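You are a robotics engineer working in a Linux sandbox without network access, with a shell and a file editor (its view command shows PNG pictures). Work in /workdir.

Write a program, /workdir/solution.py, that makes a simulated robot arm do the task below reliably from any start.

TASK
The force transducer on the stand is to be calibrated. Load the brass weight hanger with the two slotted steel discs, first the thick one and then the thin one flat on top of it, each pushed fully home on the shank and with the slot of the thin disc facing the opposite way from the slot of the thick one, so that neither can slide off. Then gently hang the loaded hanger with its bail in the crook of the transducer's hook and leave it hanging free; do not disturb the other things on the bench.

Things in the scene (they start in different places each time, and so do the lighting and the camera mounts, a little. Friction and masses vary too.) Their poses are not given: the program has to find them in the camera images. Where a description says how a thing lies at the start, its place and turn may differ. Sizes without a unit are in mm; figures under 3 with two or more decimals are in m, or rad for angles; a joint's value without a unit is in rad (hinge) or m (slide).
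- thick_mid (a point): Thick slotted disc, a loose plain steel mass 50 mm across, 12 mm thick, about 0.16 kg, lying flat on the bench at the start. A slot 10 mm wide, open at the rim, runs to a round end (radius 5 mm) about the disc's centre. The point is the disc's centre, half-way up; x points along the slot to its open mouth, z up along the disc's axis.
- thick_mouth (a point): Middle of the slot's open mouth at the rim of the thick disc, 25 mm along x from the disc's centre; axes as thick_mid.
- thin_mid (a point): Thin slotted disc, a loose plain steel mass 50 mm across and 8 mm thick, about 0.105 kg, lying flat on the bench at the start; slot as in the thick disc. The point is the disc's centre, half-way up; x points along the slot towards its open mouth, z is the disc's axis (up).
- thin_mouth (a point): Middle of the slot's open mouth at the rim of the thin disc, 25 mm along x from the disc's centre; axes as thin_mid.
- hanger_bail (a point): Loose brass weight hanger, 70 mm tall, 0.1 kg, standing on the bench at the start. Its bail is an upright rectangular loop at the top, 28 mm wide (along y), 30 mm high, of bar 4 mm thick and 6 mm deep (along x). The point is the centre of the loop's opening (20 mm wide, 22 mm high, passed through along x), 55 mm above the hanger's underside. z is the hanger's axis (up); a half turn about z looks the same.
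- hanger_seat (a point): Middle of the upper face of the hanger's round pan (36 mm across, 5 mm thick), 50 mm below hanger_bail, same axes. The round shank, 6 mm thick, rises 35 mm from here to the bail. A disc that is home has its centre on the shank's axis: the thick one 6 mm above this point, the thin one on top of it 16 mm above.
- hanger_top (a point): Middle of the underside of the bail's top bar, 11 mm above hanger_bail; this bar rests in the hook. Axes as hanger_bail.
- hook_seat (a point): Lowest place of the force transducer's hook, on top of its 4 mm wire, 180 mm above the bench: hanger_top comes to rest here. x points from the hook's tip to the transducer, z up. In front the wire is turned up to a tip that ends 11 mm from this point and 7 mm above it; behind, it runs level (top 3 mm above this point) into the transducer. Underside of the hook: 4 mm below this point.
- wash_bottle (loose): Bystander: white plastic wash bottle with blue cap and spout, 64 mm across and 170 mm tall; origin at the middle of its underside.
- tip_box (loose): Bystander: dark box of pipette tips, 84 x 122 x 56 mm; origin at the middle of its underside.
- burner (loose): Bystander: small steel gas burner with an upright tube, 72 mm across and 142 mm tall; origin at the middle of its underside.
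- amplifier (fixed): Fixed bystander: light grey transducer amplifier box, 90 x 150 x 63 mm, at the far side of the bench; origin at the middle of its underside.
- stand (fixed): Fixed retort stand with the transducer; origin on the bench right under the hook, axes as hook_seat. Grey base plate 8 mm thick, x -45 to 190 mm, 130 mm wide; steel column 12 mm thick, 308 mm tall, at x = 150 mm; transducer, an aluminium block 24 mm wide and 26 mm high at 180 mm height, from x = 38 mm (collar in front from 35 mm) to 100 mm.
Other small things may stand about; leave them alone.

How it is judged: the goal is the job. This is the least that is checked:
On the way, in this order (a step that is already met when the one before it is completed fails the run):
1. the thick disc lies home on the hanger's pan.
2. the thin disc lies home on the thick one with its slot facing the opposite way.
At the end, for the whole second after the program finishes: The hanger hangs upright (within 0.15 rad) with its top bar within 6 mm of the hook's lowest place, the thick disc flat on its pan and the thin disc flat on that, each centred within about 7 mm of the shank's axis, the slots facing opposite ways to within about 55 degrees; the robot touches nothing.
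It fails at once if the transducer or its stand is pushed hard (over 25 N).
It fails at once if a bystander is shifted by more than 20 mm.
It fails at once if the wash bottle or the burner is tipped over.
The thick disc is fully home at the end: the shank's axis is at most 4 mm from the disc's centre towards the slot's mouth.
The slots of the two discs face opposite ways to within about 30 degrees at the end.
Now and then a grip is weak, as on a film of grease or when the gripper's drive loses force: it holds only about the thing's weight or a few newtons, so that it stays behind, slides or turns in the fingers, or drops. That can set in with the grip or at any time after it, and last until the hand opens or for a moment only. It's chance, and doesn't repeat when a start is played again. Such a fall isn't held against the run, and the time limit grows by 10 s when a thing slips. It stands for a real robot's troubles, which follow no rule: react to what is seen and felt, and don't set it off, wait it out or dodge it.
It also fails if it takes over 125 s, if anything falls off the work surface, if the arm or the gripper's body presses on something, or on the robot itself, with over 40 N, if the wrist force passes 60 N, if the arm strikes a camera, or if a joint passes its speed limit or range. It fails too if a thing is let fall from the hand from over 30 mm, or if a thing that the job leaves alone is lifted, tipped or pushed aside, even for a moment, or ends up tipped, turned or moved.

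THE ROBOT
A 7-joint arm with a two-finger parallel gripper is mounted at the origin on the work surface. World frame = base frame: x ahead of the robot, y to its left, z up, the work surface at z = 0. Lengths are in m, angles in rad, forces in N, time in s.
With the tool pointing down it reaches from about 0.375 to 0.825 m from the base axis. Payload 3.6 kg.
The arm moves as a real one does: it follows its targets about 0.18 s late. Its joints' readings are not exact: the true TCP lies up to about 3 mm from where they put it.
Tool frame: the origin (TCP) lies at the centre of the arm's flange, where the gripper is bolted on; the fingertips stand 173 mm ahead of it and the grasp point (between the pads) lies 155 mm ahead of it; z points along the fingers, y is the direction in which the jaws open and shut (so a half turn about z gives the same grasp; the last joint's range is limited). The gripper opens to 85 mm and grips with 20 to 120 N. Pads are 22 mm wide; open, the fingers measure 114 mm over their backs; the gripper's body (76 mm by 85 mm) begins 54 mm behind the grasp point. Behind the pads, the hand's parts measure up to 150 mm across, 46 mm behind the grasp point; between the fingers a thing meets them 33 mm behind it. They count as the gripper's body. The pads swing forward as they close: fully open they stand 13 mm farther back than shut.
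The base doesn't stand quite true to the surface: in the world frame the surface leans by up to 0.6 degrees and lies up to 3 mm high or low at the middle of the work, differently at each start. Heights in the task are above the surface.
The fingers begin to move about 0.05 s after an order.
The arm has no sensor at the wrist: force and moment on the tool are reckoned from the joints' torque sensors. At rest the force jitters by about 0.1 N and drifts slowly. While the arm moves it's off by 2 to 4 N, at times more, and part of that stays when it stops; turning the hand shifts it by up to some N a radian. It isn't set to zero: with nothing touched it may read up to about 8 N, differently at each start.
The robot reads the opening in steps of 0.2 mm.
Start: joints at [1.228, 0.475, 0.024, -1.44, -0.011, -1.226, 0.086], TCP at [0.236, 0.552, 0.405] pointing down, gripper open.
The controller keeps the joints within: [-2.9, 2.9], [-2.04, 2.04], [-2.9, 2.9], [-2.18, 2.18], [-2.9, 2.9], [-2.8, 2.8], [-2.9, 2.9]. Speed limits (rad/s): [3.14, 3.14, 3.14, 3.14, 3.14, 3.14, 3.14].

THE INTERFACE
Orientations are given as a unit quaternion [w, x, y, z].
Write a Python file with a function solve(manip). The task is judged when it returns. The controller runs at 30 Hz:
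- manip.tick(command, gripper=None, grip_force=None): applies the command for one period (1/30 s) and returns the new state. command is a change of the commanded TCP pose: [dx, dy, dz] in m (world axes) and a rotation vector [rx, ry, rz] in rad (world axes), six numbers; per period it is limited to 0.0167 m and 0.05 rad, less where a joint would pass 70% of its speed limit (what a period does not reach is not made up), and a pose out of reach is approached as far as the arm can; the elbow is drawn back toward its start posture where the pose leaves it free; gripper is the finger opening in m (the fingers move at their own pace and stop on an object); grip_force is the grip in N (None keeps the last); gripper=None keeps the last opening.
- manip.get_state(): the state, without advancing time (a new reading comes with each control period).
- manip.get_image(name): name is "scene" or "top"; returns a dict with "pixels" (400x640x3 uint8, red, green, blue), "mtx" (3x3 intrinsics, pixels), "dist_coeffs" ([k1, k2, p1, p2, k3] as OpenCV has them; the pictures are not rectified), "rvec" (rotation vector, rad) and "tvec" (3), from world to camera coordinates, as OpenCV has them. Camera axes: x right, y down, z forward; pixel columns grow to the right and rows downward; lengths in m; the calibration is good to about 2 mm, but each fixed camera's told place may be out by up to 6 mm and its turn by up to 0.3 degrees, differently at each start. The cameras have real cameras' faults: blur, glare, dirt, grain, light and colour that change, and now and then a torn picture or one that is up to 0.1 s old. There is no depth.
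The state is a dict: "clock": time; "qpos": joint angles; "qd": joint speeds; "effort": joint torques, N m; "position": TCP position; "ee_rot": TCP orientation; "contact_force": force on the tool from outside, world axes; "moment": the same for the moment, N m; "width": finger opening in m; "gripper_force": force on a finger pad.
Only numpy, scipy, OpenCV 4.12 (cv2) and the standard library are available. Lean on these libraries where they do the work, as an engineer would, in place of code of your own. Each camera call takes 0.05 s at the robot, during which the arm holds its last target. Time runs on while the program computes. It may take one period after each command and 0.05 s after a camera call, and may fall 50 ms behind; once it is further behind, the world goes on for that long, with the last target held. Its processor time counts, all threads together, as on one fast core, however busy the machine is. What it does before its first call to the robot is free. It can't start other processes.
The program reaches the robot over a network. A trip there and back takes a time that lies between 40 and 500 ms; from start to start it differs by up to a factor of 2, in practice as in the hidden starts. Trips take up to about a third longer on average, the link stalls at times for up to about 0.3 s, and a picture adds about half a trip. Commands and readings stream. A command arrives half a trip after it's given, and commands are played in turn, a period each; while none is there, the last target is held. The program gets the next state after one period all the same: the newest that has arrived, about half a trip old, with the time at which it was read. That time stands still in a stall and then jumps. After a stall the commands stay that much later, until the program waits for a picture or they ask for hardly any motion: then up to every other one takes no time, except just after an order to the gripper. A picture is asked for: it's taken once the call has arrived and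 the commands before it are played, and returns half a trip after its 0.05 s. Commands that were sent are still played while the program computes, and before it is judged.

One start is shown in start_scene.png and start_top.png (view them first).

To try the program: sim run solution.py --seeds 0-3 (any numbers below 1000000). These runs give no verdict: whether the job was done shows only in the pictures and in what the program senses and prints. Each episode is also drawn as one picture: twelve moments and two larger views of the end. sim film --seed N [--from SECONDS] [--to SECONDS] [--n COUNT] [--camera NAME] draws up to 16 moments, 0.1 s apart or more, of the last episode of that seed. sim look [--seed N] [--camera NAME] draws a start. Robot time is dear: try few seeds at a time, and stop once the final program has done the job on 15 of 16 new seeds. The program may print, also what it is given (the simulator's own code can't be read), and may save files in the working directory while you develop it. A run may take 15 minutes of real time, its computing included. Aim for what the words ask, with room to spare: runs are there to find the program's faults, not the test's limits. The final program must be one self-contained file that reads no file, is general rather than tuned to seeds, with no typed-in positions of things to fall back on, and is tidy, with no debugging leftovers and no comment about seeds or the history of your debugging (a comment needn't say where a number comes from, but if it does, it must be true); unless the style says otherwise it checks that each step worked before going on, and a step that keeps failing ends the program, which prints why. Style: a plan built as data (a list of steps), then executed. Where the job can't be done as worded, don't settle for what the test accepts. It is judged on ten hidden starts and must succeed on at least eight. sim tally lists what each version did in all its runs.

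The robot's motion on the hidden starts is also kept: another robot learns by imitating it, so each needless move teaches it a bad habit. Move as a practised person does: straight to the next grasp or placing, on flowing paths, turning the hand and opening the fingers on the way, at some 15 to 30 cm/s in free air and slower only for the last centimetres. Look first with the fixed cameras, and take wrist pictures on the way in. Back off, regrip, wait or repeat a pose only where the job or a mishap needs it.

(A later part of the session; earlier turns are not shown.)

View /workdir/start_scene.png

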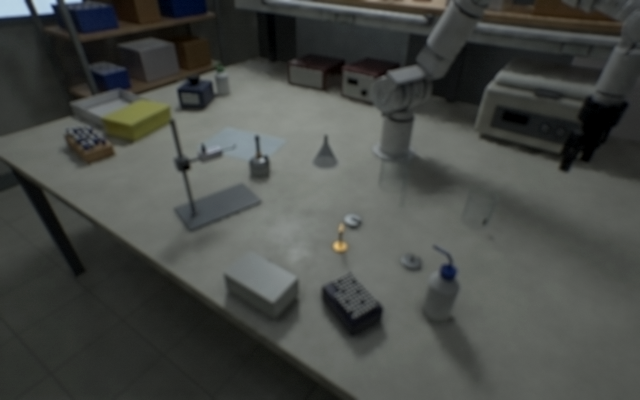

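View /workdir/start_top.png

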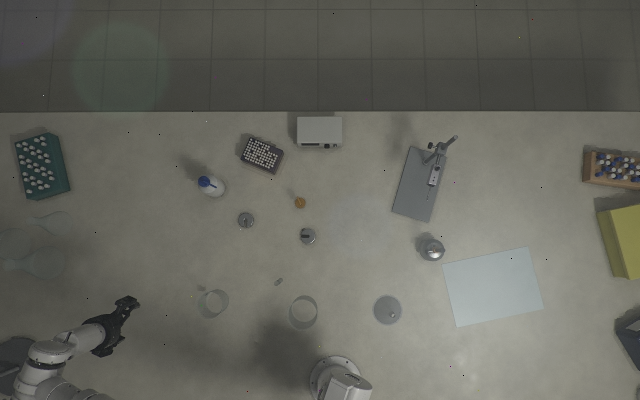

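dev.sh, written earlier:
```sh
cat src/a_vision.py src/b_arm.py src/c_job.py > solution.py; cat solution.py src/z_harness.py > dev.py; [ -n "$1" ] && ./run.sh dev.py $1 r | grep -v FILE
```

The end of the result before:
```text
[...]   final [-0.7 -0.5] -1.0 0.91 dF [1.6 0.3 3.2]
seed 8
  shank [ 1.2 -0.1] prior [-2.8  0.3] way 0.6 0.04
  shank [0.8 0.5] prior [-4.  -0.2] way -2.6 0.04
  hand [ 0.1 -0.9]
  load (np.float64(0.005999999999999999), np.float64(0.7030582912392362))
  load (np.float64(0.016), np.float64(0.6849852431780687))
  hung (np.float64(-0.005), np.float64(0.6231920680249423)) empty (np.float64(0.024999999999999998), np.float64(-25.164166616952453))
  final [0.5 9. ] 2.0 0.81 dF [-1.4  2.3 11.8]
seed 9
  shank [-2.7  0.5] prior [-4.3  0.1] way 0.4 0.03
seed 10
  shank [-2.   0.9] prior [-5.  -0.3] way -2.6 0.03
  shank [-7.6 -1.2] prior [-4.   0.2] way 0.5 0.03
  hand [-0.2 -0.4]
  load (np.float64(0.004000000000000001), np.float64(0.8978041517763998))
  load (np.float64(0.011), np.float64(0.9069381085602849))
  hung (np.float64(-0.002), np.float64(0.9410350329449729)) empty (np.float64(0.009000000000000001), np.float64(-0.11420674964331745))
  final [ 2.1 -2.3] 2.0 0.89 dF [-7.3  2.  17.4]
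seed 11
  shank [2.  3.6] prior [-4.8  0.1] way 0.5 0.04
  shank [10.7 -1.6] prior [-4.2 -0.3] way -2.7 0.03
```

```bash
cd /workdir; python3 - <<'E'
s=open('src/a_vision.py').read()
# stand
a=s.index('def find_stand(');b=s.index('def find_bottle')
s=s[:a]+'''def plate_outline():
    """Points along the edge of the stand's base plate, and the outward normals there."""
    points, normals = [], []
    for a, b in zip(PLATE, np.roll(PLATE, -1, 0)):
        for d in np.arange(0.008, length(b - a) - 0.006, 0.003):
            points.append(a + d * unit(heading(b - a)))
            normals.append(unit(heading(b - a) - np.pi / 2))
    return at(points, 0), at(normals, 0)


def find_stand(top, plan, grid):
    """The stand's x, y and yaw, from the outline of its base plate."""
    points, normals = plate_outline()
    slope = np.dstack(np.gradient(blurred(np.log(plan.mean(2) + 10), 2)[::2, ::2]))
    slope /= length(slope)[..., None] + 0.02
    found = []
    for yaw in np.arange(-0.9, 0.91, 0.05):
        kernel = np.zeros((105, 105, 2), np.float32)
        i, j = np.round(placed(points, ORIGIN, yaw)[:, :2] / (2 * STEP)).astype(int).T + 52
        kernel[i, j] = placed(normals, ORIGIN, yaw)[:, :2]
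        score = sum(cv2.filter2D(slope[..., k], -1, kernel[..., k], borderType=cv2.BORDER_CONSTANT) for k in (0, 1))
        found.append((score.max() / length(kernel).sum(), *grid[::2, ::2][peak(score)], yaw))
    if max(found)[0] < 0.3:
        raise Hopeless("the stand is not to be seen")
    return fit_plate(top, max(found)[1:], (0.008, 0.005))


def fit_plate(photo, pose, reaches):
    """Snap the base plate's pose to the dark-to-light edges within each reach in turn."""
    (points, normals), pose, grey = plate_outline(), np.array(pose), photo.rgb.mean(2)
    for reach in reaches:
        p, n = placed(points, pose, pose[2], PLATE_H), placed(normals, ORIGIN, pose[2])
        p[np.sum(n * (photo.eye - p), 1) > 0, 2] = 0.0
        offsets = np.arange(-reach, reach, 0.00025)
        uv = photo.project(p[:, None] + offsets[:, None] * n[:, None])
        profiles = linear_light(ndimage.map_coordinates(grey, [uv[..., 1], uv[..., 0]], order=1))
        edge = offsets[ndimage.gaussian_filter1d(profiles, 6, axis=1, order=1, mode="nearest").argmax(1)]
        a = np.column_stack([n[:, :2], np.cross(p - at(pose, 0), n)[:, 2], np.ones(len(n))])
        pose += optimize.least_squares(lambda x: a @ x - edge, np.zeros(4), lambda x: a.copy(),
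                                       loss="cauchy", f_scale=reach / 7).x[:3]
    return pose


def stand_solids(origin, yaw):
    """Transducer, collar, wire, knob, rod and column."""
    parts = [block((38, 100), (-12, 12), (167, 193)), block((35, 38), (-7, 7), (173, 187)),
             block((-11, 35), (-1.5, 1.5), (179, 183)), block((78, 94), (-8, 8), (193, 212)),
             block((100, 150), (-5, 5), (175, 185)), block((144, 156), (-6, 6), (8, 308))]
    return [placed(part / 1000, origin, yaw, origin[2]) for part in parts]


def fit_transducer(top, pose):
    """By how many pixels the transducer is seen away from where the base plate puts it."""
    body, collar, wire, *rest = stand_solids(at(pose, 0), pose[2])
    rgb, uv = top.window(np.vstack([body, wire]), 6)
    whole, upper = top.silhouette(uv, [body]), top.silhouette(uv, [body[1::2]])
    ring = top.silhouette(uv, [body, collar]) - whole
    plate = blurred(top.silhouette(uv, [placed(at(PLATE, PLATE_H), pose, pose[2])]), 0.5)
    parts, flat = [upper, whole - upper, ring, top.silhouette(uv, [wire])], ramps(uv)
    area = cv2.dilate(whole + parts[3], np.ones((5, 5))) * (1 - cv2.dilate(top.silhouette(uv, rest), np.ones((3, 3))))

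    def draw(p):
        masks = [blurred(shifted(part, p), 0.4) for part in parts]
        bare = 1 - sum(masks)
        return masks + [masks[0] * f for f in flat[1:]] + [bare * f for f in flat + [plate]]

    return fit_layers(draw, np.log(rgb + 10), [0.1, 0.1], 1, area)


'''+s[b:]
s=s.replace('pixel offset, the bail\'s yaw and the lens\'s blur."""','pixel offset, yaw, the lens\'s blur and its parts\' colours."""')
s=s.replace('''    return p[:2], turns[k] + turns[1] * 0.5 * (a - c) / (a - 2 * b + c), p[2]
''','''    parts = draw(bank[k], p)[len(flat):]
    shades = regress(parts + [f * (1 - sum(parts)) for f in flat], data, area)[1][:len(parts)]
    yaw = turns[k] + turns[1] * 0.5 * (a - c) / (a - 2 * b + c)
    return p[:2], yaw, p[2], shades / linear_light(exposure(scene.rgb))
''')
s=s.replace('''def balanced(rgb):
    return rgb / np.median(rgb[::4, ::4], (0, 1))''','''def exposure(rgb):
    return np.median(rgb[::4, ::4], (0, 1))


def balanced(rgb):
    return rgb / exposure(rgb)''')
a=s.index('def spot_shank');b=s.index('def spot_load')
s=s[:a]+'''def spot_shank(scene, state, offset, blur, shades, underside, thickness, floor, yaw, way):
    """Is the hanger under the disc in the hand, or was it pushed along ahead of it?

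    Returns the first case's misfit as a share of the second's, and how far to the left the shank stands.
    """
    base = at(underside, floor)
    sweep = np.vstack([cylinder(base[:2] + d * unit(way), 0.02, floor, floor + HANGER_H) for d in (0, 0.03)])
    rgb, uv = scene.window(sweep, 7)
    data, flat = linear_light(rgb) / linear_light(exposure(scene.rgb)), ramps(uv)
    body, pads = hand_masks(scene, uv, state, offset)
    uv, hand = uv - offset, blurred(body, blur)
    face, wall = disc_masks(scene, uv, underside, thickness)
    below = disc_masks(scene, uv, base + [0, 0, PAN_H], THICK) if thickness == THIN else (0 * face, 0 * face)
    pan, shank, *bail = hanger_solids(base, yaw)
    shank[:len(RING), 2] = underside[2] + thickness
    pan_face, upper = scene.silhouette(uv, [pan[len(RING):]]), scene.silhouette(uv, [bar[1::2] for bar in bail[:2]])
    low = [m * (1 - sum(below)) for m in (pan_face, scene.silhouette(uv, [pan]) - pan_face)]
    high = [scene.silhouette(uv, [shank]), scene.silhouette(uv, bail) - upper, upper]
    middle = base + [0, 0, BAIL_MID]
    axes = np.array([scene.project(middle + at(0.01 * unit(a), 0)) - scene.project(middle)
                     for a in (way, way + np.pi / 2)]) / 0.01
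    area = blurred(scene.silhouette(uv, [sweep]), 1) * (1 - hand)
    # Shadows and shine upset brightness far more than they upset the brass's tint.
    channels = np.array([[0.3, 3], [0.3, 0], [0.3, -3]])

    def misfit(p):
        front = [shifted(m, p @ axes) * (1 - body) for m in high]
        free = (1 - body) * (1 - sum(front))
        back = [shifted(m, p @ axes) * free * (1 - face - wall) for m in (*low, *below)]
        brass = [blurred(m, blur) for m in back[:2] + front]
        steel = [blurred(m * free + other, blur) for m, other in zip((face, wall), back[2:])]
        bare = 1 - sum(brass) - sum(steel) - hand
        layers = [bare * f for f in flat + [flat[2] ** 2]] + steel + [hand, hand * (1 - hand), blurred(pads, blur)]
        return np.abs(regress(layers, (data - np.tensordot(brass, shades, (0, 0))) @ channels, area)[0]).sum()

    home = min((misfit(p), p[1]) for p in block((-0.003, 0.001), np.arange(-0.005, 0.0051, 0.0005), (0,))[:, :2])
    pushed = min(misfit(p) for p in block((0.024, 0.029), np.arange(-0.015, 0.016, 0.003), (0,))[:, :2])
    return home[0] / pushed, home[1]


'''+s[b:]
s=s.replace("return drops[np.argmin(costs)], 1 - min(costs) / cost([])","return drops[np.argmin(costs)], max(0, 1 - min(costs) / cost([]))")
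s=s.replace('''    def saw(self, camera, mark, height, pixel, spread):
        self.terms.append(lambda x: (self.pixel(camera, self.point(mark, height, x), x) - pixel) / spread)
''','''    def moved(self, mark, by, spread):
        new = self.mark(self.x[mark:mark + 2] + by)
        self.terms.append(lambda x: (x[new:new + 2] - x[mark:mark + 2] - by) / spread)
        return new

    def saw(self, camera, mark, point, spread, offset=0.0, beside=ORIGIN):
        """A spot `beside` the mark is seen `offset` pixels from where the told calibration shows this point."""
        pixel, beside = self.photos[camera].project(point + at(beside, 0)) + offset, at(beside, 0)
        self.terms.append(lambda x: (self.pixel(camera, self.point(mark, point[2], x) + beside, x) - pixel) / spread)
''')
s=s.replace("def saw_point(self, camera, point, offset, spread)","def saw_hand(self, camera, point, spread, offset)")
open('src/a_vision.py','w').write(s)

s=open('src/b_arm.py').read()
a=s.index('    def check_grip');b=s.index('def clearance')
s=s[:a]+'''    def check_grip(self, firm=True):
        """Raise a Mishap if the load is gone or, when a firm grip matters, if the fingers have gone slack."""
        if self.held_width is None:
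            return
        if self.state["width"] < self.held_width - 0.004:
            self.held_width = None
            raise Mishap("it slipped out of the fingers")
        if firm and self.state["gripper_force"] < GRIP_FORCE / 2:
            raise Mishap("the grip went weak")

    def follow(self, path, opening=None, firm=True):
        """Play a path, changing the opening in its middle part; brake if the grip fails."""
        openings = np.interp(np.linspace(0, 1, len(path)), [0.3, 0.65], [self.opening, opening or self.opening])
        for pose, self.opening in zip(path, openings):
            step = pose - self.pose
            self.tick(pose)
            try:
                self.check_grip(firm)
            except Mishap:
                for share in (0.7, 0.4, 0.15):
                    self.tick(self.pose + share * step * [1, 1, 0, 1])
                raise

    def move_by(self, delta, speed=SPEED, firm=True):
        self.follow(self.pose + stroke(delta, speed), firm=firm)

    def settle(self, tolerance=0.0005, firm=True):
        for _ in range(2 * RATE):
            if all(length(s["position"] - self.pose[:3]) < tolerance for s in self.recent[-4:]):
                return
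            self.tick()
            self.check_grip(firm)

    def picture(self, camera, count=1):
        photo = Photo([self.manip.get_image(camera) for _ in range(count)])
        self.state = self.manip.get_state()
        return photo

    def touch_down(self, lowest, speed, force, relief):
        """Creep down until something bears the hand, then ease off; the TCP's height there, or None.

        The target is never far below the last reading, so a stalled link cannot make it press hard.
        """
        free, lead, waited = [self.state["contact_force"][2]], 0.0006 + 0.42 * speed, 0
        while waited < 1.5 * RATE:
            self.check_grip(firm=False)
            before, now = self.recent[-3], self.recent[-1]
            z, push = now["position"][2], now["contact_force"][2]
            sinking = before["position"][2] - z > 0.7 * speed * (now["clock"] - before["clock"])
            if push - np.median(free) > (2 * force if sinking else force):
                self.tick(np.r_[self.pose[:2], min(z + relief, self.pose[2] + 0.012), self.pose[3]])
                return z
            if sinking:
                free = free[-11:] + [push]
            target = min(self.pose[2], max(self.pose[2] - speed / RATE, z - lead, lowest))
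            waited = waited + 1 if target > self.pose[2] - 1e-5 else 0
            self.tick(np.r_[self.pose[:2], target, self.pose[3]])
        return None

    def set_fingers(self, opening):
        for self.opening in np.linspace(self.opening, opening, 2 + int(abs(opening - self.opening) / 0.04 * RATE)):
            self.tick()

    def grip(self, width):
        """Close gently on a thing and check that it has the expected width."""
        self.set_fingers(width - 0.002)
        self.opening = width - 0.015
        for _ in range(2 * RATE):
            self.tick()
            widths = [s["width"] for s in self.recent[-4:]]
            if np.ptp(widths) < 0.0003 and widths[-1] < width + 0.003:
                break
        if abs(self.state["width"] - width) > 0.0035:
            raise Mishap(f"the fingers closed to {self.state['width'] * 1000:.1f} mm, not {width * 1000:.0f} mm")
        self.held_width = self.state["width"]

    def release(self, opening):
        width, self.held_width = self.state["width"], None
        self.opening = min(width, opening)
        self.set_fingers(opening)
        for _ in range(2 * RATE):
            if self.state["width"] > min(width + 0.003, opening - 0.001):
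                return
            self.tick()
        raise Hopeless("the fingers do not open")


'''+s[b:]
a=s.index('def route');b=s.index('def wrist_angles')
s=s[:a]+'''def route(start, goal, openings, posts, load=None, rise=0.02, drop=0.02, run_in=ORIGIN):
    """The lowest, roundest arch from start to goal that keeps clear of the posts, bowed sideways if need be."""
    posts = np.array(posts)
    nearness = length(posts[:, None, :2] - np.linspace(start[:2], goal[:2], 12)).min(1)
    posts = posts[nearness <= max(0.16, nearness.min())]
    ends = [clearance(pose, opening, posts, load)[0] - 0.002 for pose, opening in zip((start, goal), openings)]
    across = (goal - start) * [1, 1, 0, 1] - [*run_in, 0, 0]
    aside = np.r_[unit(heading(across) + np.pi / 2), 0, 0]
    heights = [0, 0.045, 0.065, 0.085, 0.105, 0.135, 0.17, 0.21]
    shapes = [(height, 0) for height in heights]
    if load:
        # A load is better carried low around a thing than high over it.
        shapes[2:2] = [(0.035, side * bow) for bow in (0.02, 0.04, 0.06, 0.08) for side in (1, -1)
                       if length(((start + goal) / 2 + side * bow * aside)[:2]) > NEAREST]
    tried = []
    for height, bow in shapes:
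        level = min(start[2], goal[2]) + height
        leave, arrive = max(start[2] + rise, level), max(goal[2] + drop, level)
        share = profile(max((length(across[:3] + [0, 0, arrive - leave]) + 3 * abs(bow)) / SPEED,
                            abs(across[3]) / TURN_SPEED), SWAY_TIME)
        over = np.outer(share, across + [0, 0, arrive - leave, 0]) + np.outer(np.sin(np.pi * share), bow * aside)
        strokes = [stroke([0, 0, leave - start[2], 0], 0.2), over, stroke([*run_in, goal[2] - arrive, 0], 0.15)]
        for overlap in (0.6, 0.3, 0.1):
            path = blend(start, strokes, overlap)
            poses = path[::3]
            gone, left = (length((poses - end) * [1, 1, 0, 0.03]) for end in (start, goal))
            wanted = np.minimum(np.minimum(ends[0] + 0.15 * gone, ends[1] + 0.15 * left), 0.015)
            room = {opening: clearance(poses, opening, posts, load) for opening in set(openings)}
            spare = np.min(np.where(gone < left, room[openings[0]], room[openings[1]]) - wanted)
            if spare >= 0:
                return path
            tried.append((spare - 0.01 * height, path))
    return max(tried, key=lambda t: t[0])[1]


'''+s[b:]
s=s.replace("GRIP_FORCE = 40\n","GRIP_FORCE = 40\nSWAY_TIME = 0.7  # sideways speed builds up over this time, or the arm would sway\nNEAREST = 0.4  # detours and parking places keep this far from the base's axis\n")
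s=s.replace(' Sideways ramps are long, or the arm would sway."""','"""').replace("ramp = 0.6 if","ramp = SWAY_TIME if")
open('src/b_arm.py','w').write(s)
E
cat > src/c_job.py <<'E'


# ---------------------------------------------------------------- the job

DISC_W = 2 * DISC_R
DISC_OPENING, SNUG_OPENING, BAIL_OPENING = 0.068, 0.061, 0.048
TIP_GAP = 0.002  # fingertips above a gripped disc's underside
BAIL_GRIP = 0.042  # fingertips above the gripped hanger's underside
STANDOFF = 0.052  # from the shank to a disc's centre before it is slid on
NUDGE = 0.002  # how far the slot's end is meant to push the hanger along
HOOK_STANDOFF = 0.03
ATTEMPTS = 4


class Thing:
    """A survey mark and a yaw; for a disc also its thickness and the height it is to lie at."""

    def __init__(self, mark, yaw, thickness=None, seat=None):
        self.mark, self.yaw, self.thickness, self.seat = mark, yaw, thickness, seat
        self.done = False


class Job:
    """What is known of the scene, and the steps that the plan is made of."""

    def __init__(self, manip):
        self.arm = Arm(manip)
        self.in_hand = None
        self.last_sag = 0.0

    # ------------------------------------------------------------ knowing where things are

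    def look(self):
        top, scene = self.arm.picture("top", 3), self.arm.picture("scene", 2)
        self.survey = survey = Survey({"top": top, "scene": scene})
        plan, grid = top.plan_view(SEARCH_AREA, PLATE_H)
        self.bystanders = find_bottle(top, plan, grid) + find_tip_box(top, plan, grid)
        pan, found = find_pan(top, plan, grid), self.find_discs(top, plan, grid)[:2]
        if len(found) < 2:
            raise Hopeless("the two discs are not both to be seen")

        in_the_way = [cylinder(xy, 0.036, -0.005, 0.017) for xy, _ in found]
        offset, yaw, self.blur, self.shades = fit_hanger(scene, pan, in_the_way)
        self.hanger = Thing(self.seen_from_top(pan, PAN_H), yaw)
        survey.saw("scene", self.hanger.mark, at(pan, 0.01), 0.15, offset)

        pose = find_stand(top, plan, grid)
        self.stand, middle = Thing(survey.mark(pose[:2]), pose[2]), 0.06 * unit(pose[2])
        survey.saw("top", self.stand.mark, at(pose, PLATE_H), 0.2, beside=middle)
        survey.saw("top", self.stand.mark, at(pose, HOOK_H), 0.25, fit_transducer(top, pose).clip(-1.5, 1.5), middle)
        rough = scene.on_plane(scene.project(at(pose, 0)) + offset, 0)
        other = fit_plate(scene, [*rough, pose[2]], (0.016, 0.009))
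        survey.saw("scene", self.stand.mark, at(other[:2] + 0.06 * unit(other[2]) - middle, 0.004), 0.3, beside=middle)

        hidden = [cylinder(np.array(p), p[2] + 0.006, 0, p[3]) for p in self.bystanders + [(*pan, PAN_R, HANGER_H)]]
        gauged = [gauge_disc(scene, *disc, offset, self.blur, hidden) for disc in found]
        odds = 40 * np.log(contact_shadow(top, found[0][0]) / contact_shadow(top, found[1][0]))
        if None not in gauged:
            odds += np.clip(1000 * (gauged[0] - gauged[1]), -5, 5)
        thick, thin = found if odds > 0 else found[::-1]
        self.thick = Thing(self.seen_from_top(thick[0], 0.01), thick[1], THICK, PAN_H)
        self.thin = Thing(self.seen_from_top(thin[0], 0.01), thin[1], THIN, PAN_H + THICK)

        survey.saw_hand("top", self.arm.state["position"] - [0, 0, 0.09], 0.8, fit_hand(top, self.arm.state, 0.5))
        survey.solve()

    def find_discs(self, top, plan, grid):
        posts = np.array(self.bystanders)
        rings = [xy for xy, score in find_rings(plan, grid, 4)
                 if score > 0.4 and np.all(length(posts[:, :2] - xy) > posts[:, 2] + 0.015)]
        return [fit_disc(top, xy, 0.01) for xy in rings[:2]]

    def seen_from_top(self, xy, height):
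        mark = self.survey.mark(xy)
        self.survey.saw("top", mark, at(xy, height), 0.2)
        return mark

    def where(self, thing, height=0.0):
        return self.survey.point(thing.mark, height)

    def footing(self, xy, radius):
        """Height above the bench at which a round thing would rest here."""
        x, y, _ = placed(at(xy[:2] - self.where(self.stand)[:2], 0), ORIGIN, -self.stand.yaw)
        beyond = np.maximum(PLATE[0] - [x, y], [x, y] - PLATE[2]).clip(0)
        return PLATE_H if length(beyond) <= radius else 0.0

    def posts(self, *without):
        """All that the hand must keep clear of, as upright posts (x, y, radius, top)."""
        stand = [(x, 0, 0.004, 0.188) for x in np.arange(-0.008, 0.04, 0.008)]
        stand += [(x, 0, 0.015, 0.195 if x < 0.07 else 0.22) for x in np.arange(0.047, 0.14, 0.015)]
        stand += [(0.15, 0, 0.025, 0.31), (0.15, 0.035, 0.015, 0.2)]
        stand += [(x, y, 0.02, PLATE_H) for x in np.linspace(-0.03, 0.175, 9) for y in (-0.05, 0, 0.05)]
        origin, hanger = self.where(self.stand), self.where(self.hanger)
        posts = self.bystanders + [(*placed(at(p, 0), origin, self.stand.yaw)[:2], *p[2:]) for p in stand]
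        if self.hanger not in without:
            posts += [(*hanger[:2], BAIL_W / 2, HANGER_H), (*hanger[:2], PAN_R, PAN_H)]
            posts += [(*hanger[:2], DISC_R + 0.002, d.seat + d.thickness) for d in (self.thick, self.thin) if d.done]
        posts += [(*self.where(d)[:2], DISC_R, d.thickness) for d in (self.thick, self.thin)
                  if not d.done and d not in without]
        return np.array(posts) + [0, 0, 0, hanger[2]]

    def sight_hand(self):
        """Take a scene picture of the hand at the hanger, which ties that camera to the arm there."""
        scene, state, hanger = self.arm.picture("scene"), self.arm.state, self.where(self.hanger)
        tips = state["position"] - [0, 0, finger_length(state["width"])]
        hidden = [cylinder(tips, 0.03, hanger[2], tips[2] + THICK), cylinder(hanger, 0.016, hanger[2], HANGER_H)]
        offset, middle = fit_hand(scene, state, self.blur, hidden), state["position"] - [0, 0, 0.1]
        if length(scene.project(middle) + offset - self.survey.pixel("scene", middle)) > 4:
            raise Mishap("the hand is not seen where it should be")
        self.survey.saw_hand("scene", middle, np.array([0.15, 0.25]), offset)
        self.survey.solve()
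        return scene, offset

    # ------------------------------------------------------------ loading a disc

    def turns_for(self, disc, way, yaw):
        """The least turning from this yaw to slide a disc on: (total, yaw to grip at, yaw to slide at)."""
        return min(((abs(grip - yaw) + abs(slide - grip), grip, slide)
                    for grip in wrist_angles(self.where(disc), disc.yaw)
                    for slide in wrist_angles(self.where(self.hanger), way)
                    if abs(wrap(disc.yaw + slide - grip - way)) < 0.1), default=(np.inf, 0, 0))

    def choose_way(self):
        """Choose the direction in which the thick disc is slid on; the thin one comes from the other side.

        Along the scene camera's line of sight, that camera shows best whether slot and shank are in line.
        """
        hanger, options = self.where(self.hanger), []
        view = heading(self.survey.photos["scene"].eye - hanger)
        posts = self.posts(self.thick, self.thin, self.hanger)
        for skew in np.arange(-0.8, 0.81, 0.1):
            for first in (view + skew, view + skew + np.pi):
                cost, yaw = 6 * abs(skew), self.arm.pose[3]
                for disc, way in ((self.thick, first), (self.thin, first + np.pi)):
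                    turn, _, yaw = self.turns_for(disc, way, yaw)
                    z = hanger[2] + disc.seat + 0.006 + TIP_GAP + finger_length(DISC_W)
                    poses = np.array([[*(hanger[:2] - d * unit(way)), z, way] for d in (0, STANDOFF / 2, STANDOFF)])
                    room = clearance(poses, SNUG_OPENING, posts, (DISC_R, TIP_GAP)).min()
                    cost += turn + 300 * max(0, 0.012 - room) + 3000 * max(0, 0.002 - room)
                options.append((cost, first))
        self.ways = {self.thick: min(options)[1], self.thin: min(options)[1] + np.pi}

    def room_to_grip(self, xy, yaws, opening, posts):
        z = self.survey.bench(xy) + finger_length(opening)
        return clearance([[*xy[:2], z, yaw] for yaw in yaws], opening, posts)

    def against_hanger(self, disc):
        return length(self.where(disc) - self.where(self.hanger)) < DISC_W

    def take_disc(self, disc, yaw):
        """Come down around a disc, feel for the bench and close the fingers just above it."""
        arm, spot, posts = self.arm, self.where(disc), self.posts(disc)
        roomy = self.room_to_grip(spot, [yaw], DISC_OPENING, posts)[0] > 0.006
        opening = DISC_OPENING if roomy or self.survey.bench_doubt(spot) > 0.0015 else SNUG_OPENING
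        reach, margin = finger_length(opening), 0.0015 + 3 * self.survey.bench_doubt(spot)
        goal = np.append(spot + [0, 0, reach + margin], yaw)
        if self.against_hanger(disc):
            level = disc.seat if length(spot - self.where(self.hanger)) < DISC_R else PAN_H
            goal[2] = spot[2] + level + TIP_GAP + finger_length(DISC_W)
        drop = np.clip(0.45 * (arm.pose[2] - goal[2]), 0.04, 0.11)
        arm.follow(route(arm.pose, goal, (arm.opening, opening), self.posts(), rise=0, drop=drop), opening)
        if self.against_hanger(disc):
            arm.settle(0.001)
        else:
            z = arm.touch_down(goal[2] - 2 * margin - 0.003, 0.005, 4, finger_length(DISC_W) - reach + TIP_GAP)
            if z is None or z > goal[2] + 0.001:
                raise Mishap("the fingers did not land on the bench beside the disc")
            self.survey.touched(spot[:2], z - reach, 0.0005)
            self.survey.solve()
            arm.settle(finger_length(DISC_W) - reach + TIP_GAP + 0.002)
        arm.grip(DISC_W)
        self.in_hand, self.gripped_at = disc, np.append(arm.state["position"], yaw)

    def make_room(self, disc):
        """If the hand cannot grip the disc square to its slot where it lies, lay it in a freer place first."""
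        arm, spot, posts = self.arm, self.where(disc), self.posts(disc)
        wrist_allows = np.isfinite(self.turns_for(disc, self.ways[disc], 0)[0])
        fits = self.room_to_grip(spot, [disc.yaw], DISC_OPENING, posts)[0] > 0.003
        if wrist_allows and fits and not self.against_hanger(disc):
            return
        hanger = self.where(self.hanger)
        if self.against_hanger(disc):
            yaw = min(wrist_angles(spot, heading(hanger - spot)), key=lambda a: abs(a - arm.pose[3]))
        else:
            skews = [-1.0, -0.75, -0.5, -0.25, 0, 0.25, 0.5, 0.75, 1.0, np.pi / 2]
            yaws = np.concatenate([wrist_angles(spot, disc.yaw + skew) for skew in skews])
            room = self.room_to_grip(spot, yaws, DISC_OPENING, posts).clip(None, 0.012)
            yaw = yaws[np.argmax(1000 * room - np.abs(yaws - arm.pose[3]) - np.abs(wrap(yaws - disc.yaw, np.pi)))]
        turned = yaw if wrist_allows else yaw + np.copysign(1.2, heading(spot) - yaw)

        def merit(xy):
            room = self.room_to_grip(xy, np.arange(8) * np.pi / 8, DISC_OPENING, posts).min()
            room = min(room, np.min(length(posts[:, :2] - xy) - posts[:, 2]) - 0.045, length(xy) - NEAREST + 0.012)
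            return 50 * min(room, 0.012) - length(xy - spot[:2]) - 0.5 * length(xy - hanger[:2])

        target = max((spot[:2] + r * side for r in (0.025, 0.05, 0.08, 0.11) for side in RING), key=merit)
        self.take_disc(disc, yaw)
        if self.against_hanger(disc):
            back = (STANDOFF - length(hanger - spot)) * unit(disc.yaw + np.pi)
            arm.follow(blend(arm.pose, [stroke([0, 0, 0.004, 0]), stroke([*back, 0, 0], 0.05)], 0.1))
        goal = np.array([*target, self.gripped_at[2] + 0.004, turned])
        arm.follow(route(arm.pose, goal, (DISC_W, DISC_W), posts, (DISC_R, TIP_GAP), rise=0.012, drop=0.008))
        if arm.touch_down(spot[2] + finger_length(DISC_W) - 0.004, 0.005, 4, 0.001) is None:
            raise Mishap("the disc did not come down on the bench")
        arm.release(DISC_OPENING)
        self.in_hand = None
        if self.against_hanger(disc):
            raise Mishap("the disc has been taken off the hanger again")
        disc.mark, disc.yaw = self.survey.moved(disc.mark, target - self.gripped_at[:2], 0.001), disc.yaw + turned - yaw
        self.survey.solve()

    def pick_disc(self, disc):
        turn, yaw, self.slide_yaw = self.turns_for(disc, self.ways[disc], self.arm.pose[3])
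        if not np.isfinite(turn):
            raise Mishap("the wrist cannot turn the disc far enough")
        self.take_disc(disc, yaw)

    def disc_pose(self, disc, short, lift):
        """The pose that holds the disc's centre `short` of the shank and its underside `lift` above its seat."""
        ahead = (self.where(disc)[:2] - self.gripped_at[:2]) @ unit(disc.yaw)
        xyz = self.where(self.hanger, disc.seat + lift) - at((short + ahead) * unit(self.ways[disc]), 0)
        return np.append(xyz + [0, 0, TIP_GAP + finger_length(DISC_W)], self.slide_yaw)

    def offer_disc(self, disc, lift):
        arm, goal = self.arm, self.disc_pose(disc, STANDOFF, lift)
        arm.follow(route(arm.pose, goal, (DISC_W, DISC_W), self.posts(disc), (DISC_R, TIP_GAP), drop=0.008))
        arm.settle(0.0008)
        self.sight_hand()

    def slide_home(self, disc, lift):
        arm, way = self.arm, self.ways[disc]
        arm.check_grip()
        lined_up = self.disc_pose(disc, STANDOFF - 0.01, lift)
        home = self.disc_pose(disc, SHANK_R - SLOT_R - NUDGE, lift)
        arm.follow(blend(arm.pose, [stroke(lined_up - arm.pose), stroke(home - lined_up, 0.03)], 0.7), firm=False)
        arm.settle(0.0008, firm=False)
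        scene, offset = self.sight_hand()
        underside = arm.state["position"] - [0, 0, finger_length(DISC_W) + TIP_GAP]
        misfit, left = spot_shank(scene, arm.state, offset, self.blur, self.shades, underside, disc.thickness,
                                  self.where(self.hanger)[2], self.hanger.yaw, way)
        if misfit > 1.1:
            raise Mishap("the slot missed the shank")
        self.hanger.mark = self.survey.moved(self.hanger.mark, NUDGE * unit(way) + 0.7 * left * unit(way + np.pi / 2), 0.001)

    def set_down_disc(self, disc):
        arm, rest = self.arm, self.disc_pose(disc, 0, 0)[2]
        margin = 0.001 + 2 * self.survey.bench_doubt(arm.pose)
        arm.move_by([0, 0, min(0, rest + margin - arm.pose[2]), 0], firm=False)
        z = arm.touch_down(rest - margin - 0.001, 0.004, 4, 0.0007)
        if z is None:
            raise Mishap("nothing bears the disc where its seat should be")
        if abs(z - rest) < margin:
            self.survey.touched(arm.pose[:2], self.survey.bench(arm.pose) + z - rest, 0.0012)
        arm.release(SNUG_OPENING)
        self.in_hand, disc.done = None, True
        self.survey.solve()

    # ------------------------------------------------------------ hanging the hanger

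    def pick_hanger(self):
        arm, spot = self.arm, self.where(self.hanger)
        _, yaw, self.hang_yaw = min((abs(grip - arm.pose[3]) + abs(hang - grip), grip, hang)
                                    for grip in wrist_angles(spot, self.hanger.yaw)
                                    for hang in wrist_angles(self.where(self.stand), self.stand.yaw))
        goal = np.append(self.where(self.hanger, self.footing(spot, 0) + BAIL_GRIP) + [0, 0, finger_length(BAIL_W)], yaw)
        if length(goal[:2] - arm.pose[:2]) < 0.01:
            up = (goal - arm.pose) * [0, 0, 1, 0]
            path = blend(arm.pose, [stroke(up), stroke(goal - arm.pose - up)], 0.2)
            arm.follow(path[:len(stroke(up))])
            arm.follow(path[len(stroke(up)):], BAIL_OPENING)
        else:
            arm.follow(route(arm.pose, goal, (arm.opening, SNUG_OPENING), self.posts(), rise=0, drop=0.05), SNUG_OPENING)
        arm.settle(0.0012)
        arm.grip(BAIL_W)
        self.in_hand, self.gripped_at = self.hanger, np.append(arm.state["position"], yaw)

    def hang_pose(self, short, height):
        """The pose that holds the hanger `short` of the crook, its underside at this height."""
        xyz = self.where(self.stand, HOOK_H) - at(short * unit(self.stand.yaw), 0)
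        return np.append(xyz + [0, 0, height - HOOK_H + BAIL_GRIP + finger_length(BAIL_W)], self.hang_yaw)

    def sight_load(self, base):
        scene = self.arm.picture("scene")
        offset = self.survey.pixel("scene", base) - scene.project(base)
        return spot_load(scene, self.survey.photos["scene"], self.arm.state, offset, self.blur, base, self.stand.yaw,
                         stand_solids(self.where(self.stand), self.stand.yaw))

    def offer_hanger(self):
        arm, goal = self.arm, self.hang_pose(HOOK_STANDOFF, HOOK_MID - BAIL_MID)
        arm.follow(route(arm.pose, goal, (BAIL_W, BAIL_W), self.posts(self.hanger), rise=0.025, drop=0,
                         run_in=0.015 * unit(self.stand.yaw)))
        arm.settle(0.001)
        sag, _ = self.sight_load(goal[:3] - [0, 0, BAIL_GRIP + finger_length(BAIL_W)])
        # The same sag seen after a fresh grip is the picture's fault, not the grip's.
        slid, self.last_sag = sag > 0.0065 and abs(sag - self.last_sag) > 0.0035, sag
        if slid:
            raise Mishap("the hanger has slid down in the fingers")

    def hook_on(self):
        arm = self.arm
        over, rest = self.hang_pose(0, HOOK_MID - BAIL_MID), self.hang_pose(0, HOOK_H - BAIL_TOP)
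        margin = 0.002 + 2 * self.survey.bench_doubt(rest)
        arm.check_grip()
        strokes = [stroke(over - arm.pose, 0.05), stroke(rest - over + [0, 0, margin, 0], 0.015)]
        arm.follow(blend(arm.pose, strokes, 0.35), firm=False)
        if arm.touch_down(rest[2] - margin - 0.003, 0.0025, 3, 0.0) is None:
            raise Mishap("the hook did not take the hanger's weight")

    def let_go(self):
        arm = self.arm
        arm.release(BAIL_OPENING)
        self.in_hand = None
        arm.move_by([*(-0.03 * unit(self.stand.yaw)), 0.06, 0])
        arm.settle(0.003)

    def check_hanging(self):
        sag, clearness = self.sight_load(self.where(self.stand, HOOK_H) - [0, 0, BAIL_TOP])
        if clearness < 0.4 or sag > 0.015:
            raise Mishap("the hanger is not seen on the hook")
        self.hanger.done = True

    # ------------------------------------------------------------ after a mishap

    def put_down(self):
        """Set whatever is still in the hand on the bench, feeling for it, since it may have slid."""
        arm, thing = self.arm, self.in_hand
        if thing is self.hanger:
            radius, below, slack = DISC_R, finger_length(BAIL_W) + BAIL_GRIP, 0.028
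            near, back = self.where(self.stand), -HOOK_STANDOFF * unit(self.stand.yaw)
        else:
            radius, below, slack = 0.045, finger_length(DISC_W) + TIP_GAP, THICK
            near, back = self.where(self.hanger), -STANDOFF * unit(self.ways[thing])
        if length(arm.pose[:2] - near[:2]) < length(back) - 0.008:
            up = max(0, self.hang_pose(0, HOOK_MID - BAIL_MID)[2] - arm.pose[2]) if thing is self.hanger else 0.002
            arm.follow(blend(arm.pose, [stroke([0, 0, up, 0]), stroke([*(near[:2] + back - arm.pose[:2]), 0, 0])], 0.1),
                       firm=False)
        posts = self.posts(thing)
        places = [arm.pose[:2] + r * side for r in np.arange(0, 0.12, 0.01) for side in RING]
        xy = next((xy for xy in places if np.all(length(posts[:, :2] - xy) > posts[:, 2] + radius)), arm.pose[:2])
        if length(arm.pose[:2] - self.gripped_at[:2]) < 0.01:
            xy = arm.pose[:2]
        rest = self.survey.bench(xy) + below
        if length(xy - arm.pose[:2]) > 0:
            arm.move_by([*(xy - arm.pose[:2]), 0, 0], firm=False)
        if arm.pose[2] > rest + slack:
            arm.move_by([0, 0, rest + slack - arm.pose[2], 0], firm=False)
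        arm.touch_down(rest, 0.006, 4, 0.001)

    def recover(self):
        arm = self.arm
        if arm.held_width:
            try:
                self.put_down()
            except Mishap as mishap:
                print(f"While setting it down: {mishap}.")
        arm.release(SNUG_OPENING)
        self.in_hand = None
        self.look_again()

    def look_again(self):
        """Move out of the top camera's way and find out where the loose things are now."""
        arm, survey = self.arm, self.survey
        eye, here = survey.photos["top"].eye, arm.pose[:2]
        sites = [here] if self.thin.done else [here, self.where(self.hanger)[:2]]
        # The sight lines to the sites, at the height of the wrist.
        lines = [xy + 0.35 * (eye[:2] - xy) for xy in sites]
        bearing = max(heading(xy) + 0.15 / length(xy) for xy in sites + lines)
        xy = max(NEAREST, length(here) - 0.1) * unit(bearing)
        goal = np.array([*xy, 0.36, arm.pose[3] + bearing - heading(here)])
        arm.follow(route(arm.pose, goal, (arm.opening, arm.opening), self.posts(), rise=0.085, drop=0))
        arm.settle(0.02)
        top = arm.picture("top", 3)

        if self.thin.done:
            crook = survey.as_told("top", self.where(self.stand, HOOK_H))
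            xy, _, fit = fit_bail(top, crook, crook[2] - BAIL_TOP)
            if fit > 0.6 and length(xy - crook[:2]) < 0.01:
                self.hanger.done = True
                return
        guess = survey.as_told("top", self.where(self.hanger))[:2]
        trail = np.linspace(guess, survey.as_told("top", at(here, 0))[:2] if self.thin.done else guess, 20)
        plan, grid = top.plan_view(SEARCH_AREA, 0.015)
        near = length(grid[::2, ::2, None] - trail).min(2) < 0.06
        spot = grid[::2, ::2][peak(blurred(brassiness(plan), 3)[::2, ::2] * near)]
        xy, yaw, fit = fit_bail(top, top.on_plane(top.project(at(spot, 0.015)), BAIL_MID), self.footing(spot, 0))
        rings = [ring for ring, score in find_rings(plan, grid, 8) if score > 0.42]
        on_hanger = [ring for ring in rings if length(ring - xy) < 0.007]
        if on_hanger or self.thick.done:
            if fit < 0.5:
                raise Hopeless("the hanger is not to be seen standing upright")
            self.hanger.mark, self.hanger.yaw = self.seen_from_top(xy, self.footing(xy, 0) + BAIL_MID), yaw
        elif all(length(ring - spot) < 0.008 or length(ring - spot) > DISC_R + PAN_R for ring in rings):
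            self.hanger.mark = self.seen_from_top(find_pan(top, *top.plan_view(square(spot, 0.08), PLATE_H)), PAN_H)
        survey.solve()
E
cat > t5.py <<'E'
from solution import *
import pickle,sys,time
np.set_printoptions(precision=2,suppress=True,linewidth=220)
for s in sys.argv[1:]:
    log,pics=pickle.load(open(f'data/r{s}.pkl','rb'));empty=Photo([p[2] for p in pics[3:5]]);top0=Photo([p[2] for p in pics[:3]]);pg=top0.plan_view(SEARCH_AREA,.008)
    o,_,_,sh=fit_hanger(empty,find_pan(top0,*pg),[cylinder(xy,.036,-.005,.017) for xy,_ in find_rings(*pg,2)]);out=[]
    for n,c,im,st,I in pics[5:]:
        ph=Photo([im]);tips=st['position']-[0,0,finger_length(st['width'])]
        if n=='slide_home':
            off=fit_hand(ph,st,I['blur'],[cylinder(tips,.03,tips[2]-.03,tips[2]+.012),cylinder(I['hanger'],.016,0,.07)]);t=time.time()
            out+=[np.array(spot_shank(ph,st,off,I['blur'],sh,tips-[0,0,.002],THIN if I['discs']['thick'][2] else THICK,I['hanger'][2],I['yaw'],I['way']))*[1,1000],round(time.time()-t,2)]
    print(s,*out)
for s in range(28):
    d=pickle.load(open(f'data/s{s}.pkl','rb'));top=Photo(d['top'][:3]);sc=Photo(d['scene'][:2]);pg=top.plan_view(SEARCH_AREA,.008)
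    pose=find_stand(top,*pg);o=fit_hanger(sc,find_pan(top,*pg),[])[0];r=sc.on_plane(sc.project(at(pose,0))+o,0);ot=fit_plate(sc,[*r,pose[2]],(.016,.009))
    print(s,fit_transducer(top,pose),(ot-[*r,pose[2]])*1000,np.array(find_bottle(top,*pg))[[0,-1],:2].ravel(),np.mean(find_tip_box(top,*pg),0)[:2],np.array([v for _,v in find_rings(*pg,4)]))
E
bash dev.sh; OMP_NUM_THREADS=1 python3 t5.py 1 5 6 7 8 9 10 11
```

```text
1 [0.9 0.5] 0.04 [0.85 0.5 ] 0.04
5 [1.08 1.  ] 0.04 [ 0.64 -0.5 ] 0.04
6 [0.52 1.  ] 0.04 [ 0.56 -0.5 ] 0.04
7 [0.94 1.5 ] 0.04 [ 0.41 -1.  ] 0.04
8 [0.31 1.  ] 0.05 [0.65 0.5 ] 0.05
9 [0.47 0.5 ] 0.04
10 [0.98 1.  ] 0.04 [0.63 0.5 ] 0.04
11 [0.46 4.5 ] 0.04 [ 0.88 -3.5 ] 0.04
0 [ 0.33 -0.91] [3.94 6.41 3.26] [0.65 0.39 0.65 0.45] [0.74 0.22] [0.75 0.64 0.53 0.45]
1 [ 0.5  -1.01] [5.74 4.69 4.73] [0.62 0.45 0.58 0.42] [0.77 0.26] [0.71 0.64 0.52 0.45]
2 [ 0.   -0.99] [3.23 7.83 1.5 ] [0.7  0.39 0.66 0.43] [0.72 0.24] [0.83 0.68 0.5  0.46]
3 [-0.03 -0.02] [-3.93  0.67 -2.24] [0.69 0.41 0.69 0.46] [0.74 0.24] [0.69 0.63 0.5  0.48]
4 [ 0.22 -1.06] [6.21 0.   9.22] [0.66 0.44 0.61 0.42] [0.8  0.24] [0.71 0.65 0.51 0.51]
5 [ 0.69 -0.76] [ 6.08  3.66 11.48] [0.68 0.42 0.64 0.4 ] [0.74 0.29] [0.69 0.68 0.53 0.49]
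6 [ 0.35 -0.71] [4.25 1.31 2.18] [0.66 0.47 0.61 0.46] [0.72 0.25] [0.7  0.61 0.5  0.45]
7 [-0.01 -0.18] [ 4.27  1.36 -3.05] [0.64 0.45 0.61 0.49] [0.71 0.23] [0.75 0.72 0.57 0.52]
8 [ 0.39 -0.88] [-2.46 -2.58 -4.28] [0.64 0.42 0.63 0.38] [0.8  0.26] [0.7  0.64 0.52 0.49]
9 [ 0.02 -1.3 ] [1.62 7.29 2.86] [0.69 0.42 0.66 0.45] [0.79 0.24] [0.79 0.7  0.56 0.51]
10 [ 0.79 -0.99] [6.75 2.01 4.18] [0.68 0.4  0.66 0.44] [0.75 0.24] [0.74 0.64 0.53 0.52]
11 [ 0.02 -0.83] [-0.88 -2.2  -6.39] [0.67 0.41 0.65 0.36] [0.76 0.24] [0.66 0.65 0.41 0.39]
12 [ 0.   -0.31] [ -1.05   2.83 -26.87] [0.65 0.38 0.62 0.35] [0.78 0.26] [0.74 0.61 0.53 0.52]
13 [-0.   -1.32] [1.92 3.6  4.74] [0.63 0.46 0.59 0.5 ] [0.77 0.26] [0.83 0.83 0.46 0.45]
14 [ 0.11 -0.6 ] [-0.2   2.39 -1.67] [0.68 0.47 0.63 0.48] [0.8  0.28] [0.7  0.65 0.59 0.45]
15 [ 0.93 -0.72] [2.14 8.48 4.15] [0.67 0.47 0.62 0.49] [0.79 0.23] [0.7  0.69 0.58 0.53]
16 [-0.17 -0.3 ] [-0.39 -1.88  7.02] [0.65 0.39 0.63 0.34] [0.72 0.23] [0.61 0.6  0.47 0.45]
17 [ 0.73 -0.94] [3.7  2.58 1.76] [0.66 0.43 0.63 0.48] [0.77 0.24] [0.67 0.61 0.53 0.53]
18 [ 0.53 -0.  ] [  1.61   2.78 -11.93] [0.7  0.46 0.67 0.51] [0.77 0.26] [0.67 0.67 0.58 0.41]
19 [ 0.71 -0.03] [  4.64   6.88 -12.77] [0.67 0.43 0.66 0.48] [0.71 0.28] [0.65 0.62 0.55 0.52]
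20 [-0.29 -0.02] [-1.6  -0.64 -3.49] [0.66 0.39 0.62 0.4 ] [0.74 0.24] [0.66 0.65 0.53 0.52]
21 [ 0.04 -1.47] [ 1.1   1.75 10.88] [0.68 0.47 0.64 0.49] [0.8  0.24] [0.75 0.63 0.61 0.47]
22 [-0.2  -1.03] [ 1.94  2.5  -7.61] [0.66 0.4  0.61 0.42] [0.73 0.23] [0.74 0.63 0.58 0.44]
23 [-0.18 -0.59] [ 1.88  2.78 -4.68] [0.7  0.43 0.7  0.48] [0.75 0.22] [0.7  0.67 0.5  0.42]
24 [ 1.16 -0.8 ] [4.2  5.78 2.21] [0.65 0.41 0.61 0.38] [0.73 0.24] [0.77 0.72 0.52 0.51]
25 [ 0.19 -1.05] [ 0.84  3.71 -7.46] [0.68 0.45 0.64 0.47] [0.77 0.24] [0.71 0.68 0.55 0.46]
26 [ 0.32 -0.81] [5.04 0.55 6.35] [0.67 0.46 0.63 0.49] [0.76 0.25] [0.66 0.62 0.53 0.48]
27 [ 0.18 -0.83] [ 1.6   4.89 -6.72] [0.63 0.39 0.58 0.39] [0.78 0.22] [0.74 0.69 0.62 0.53]
```

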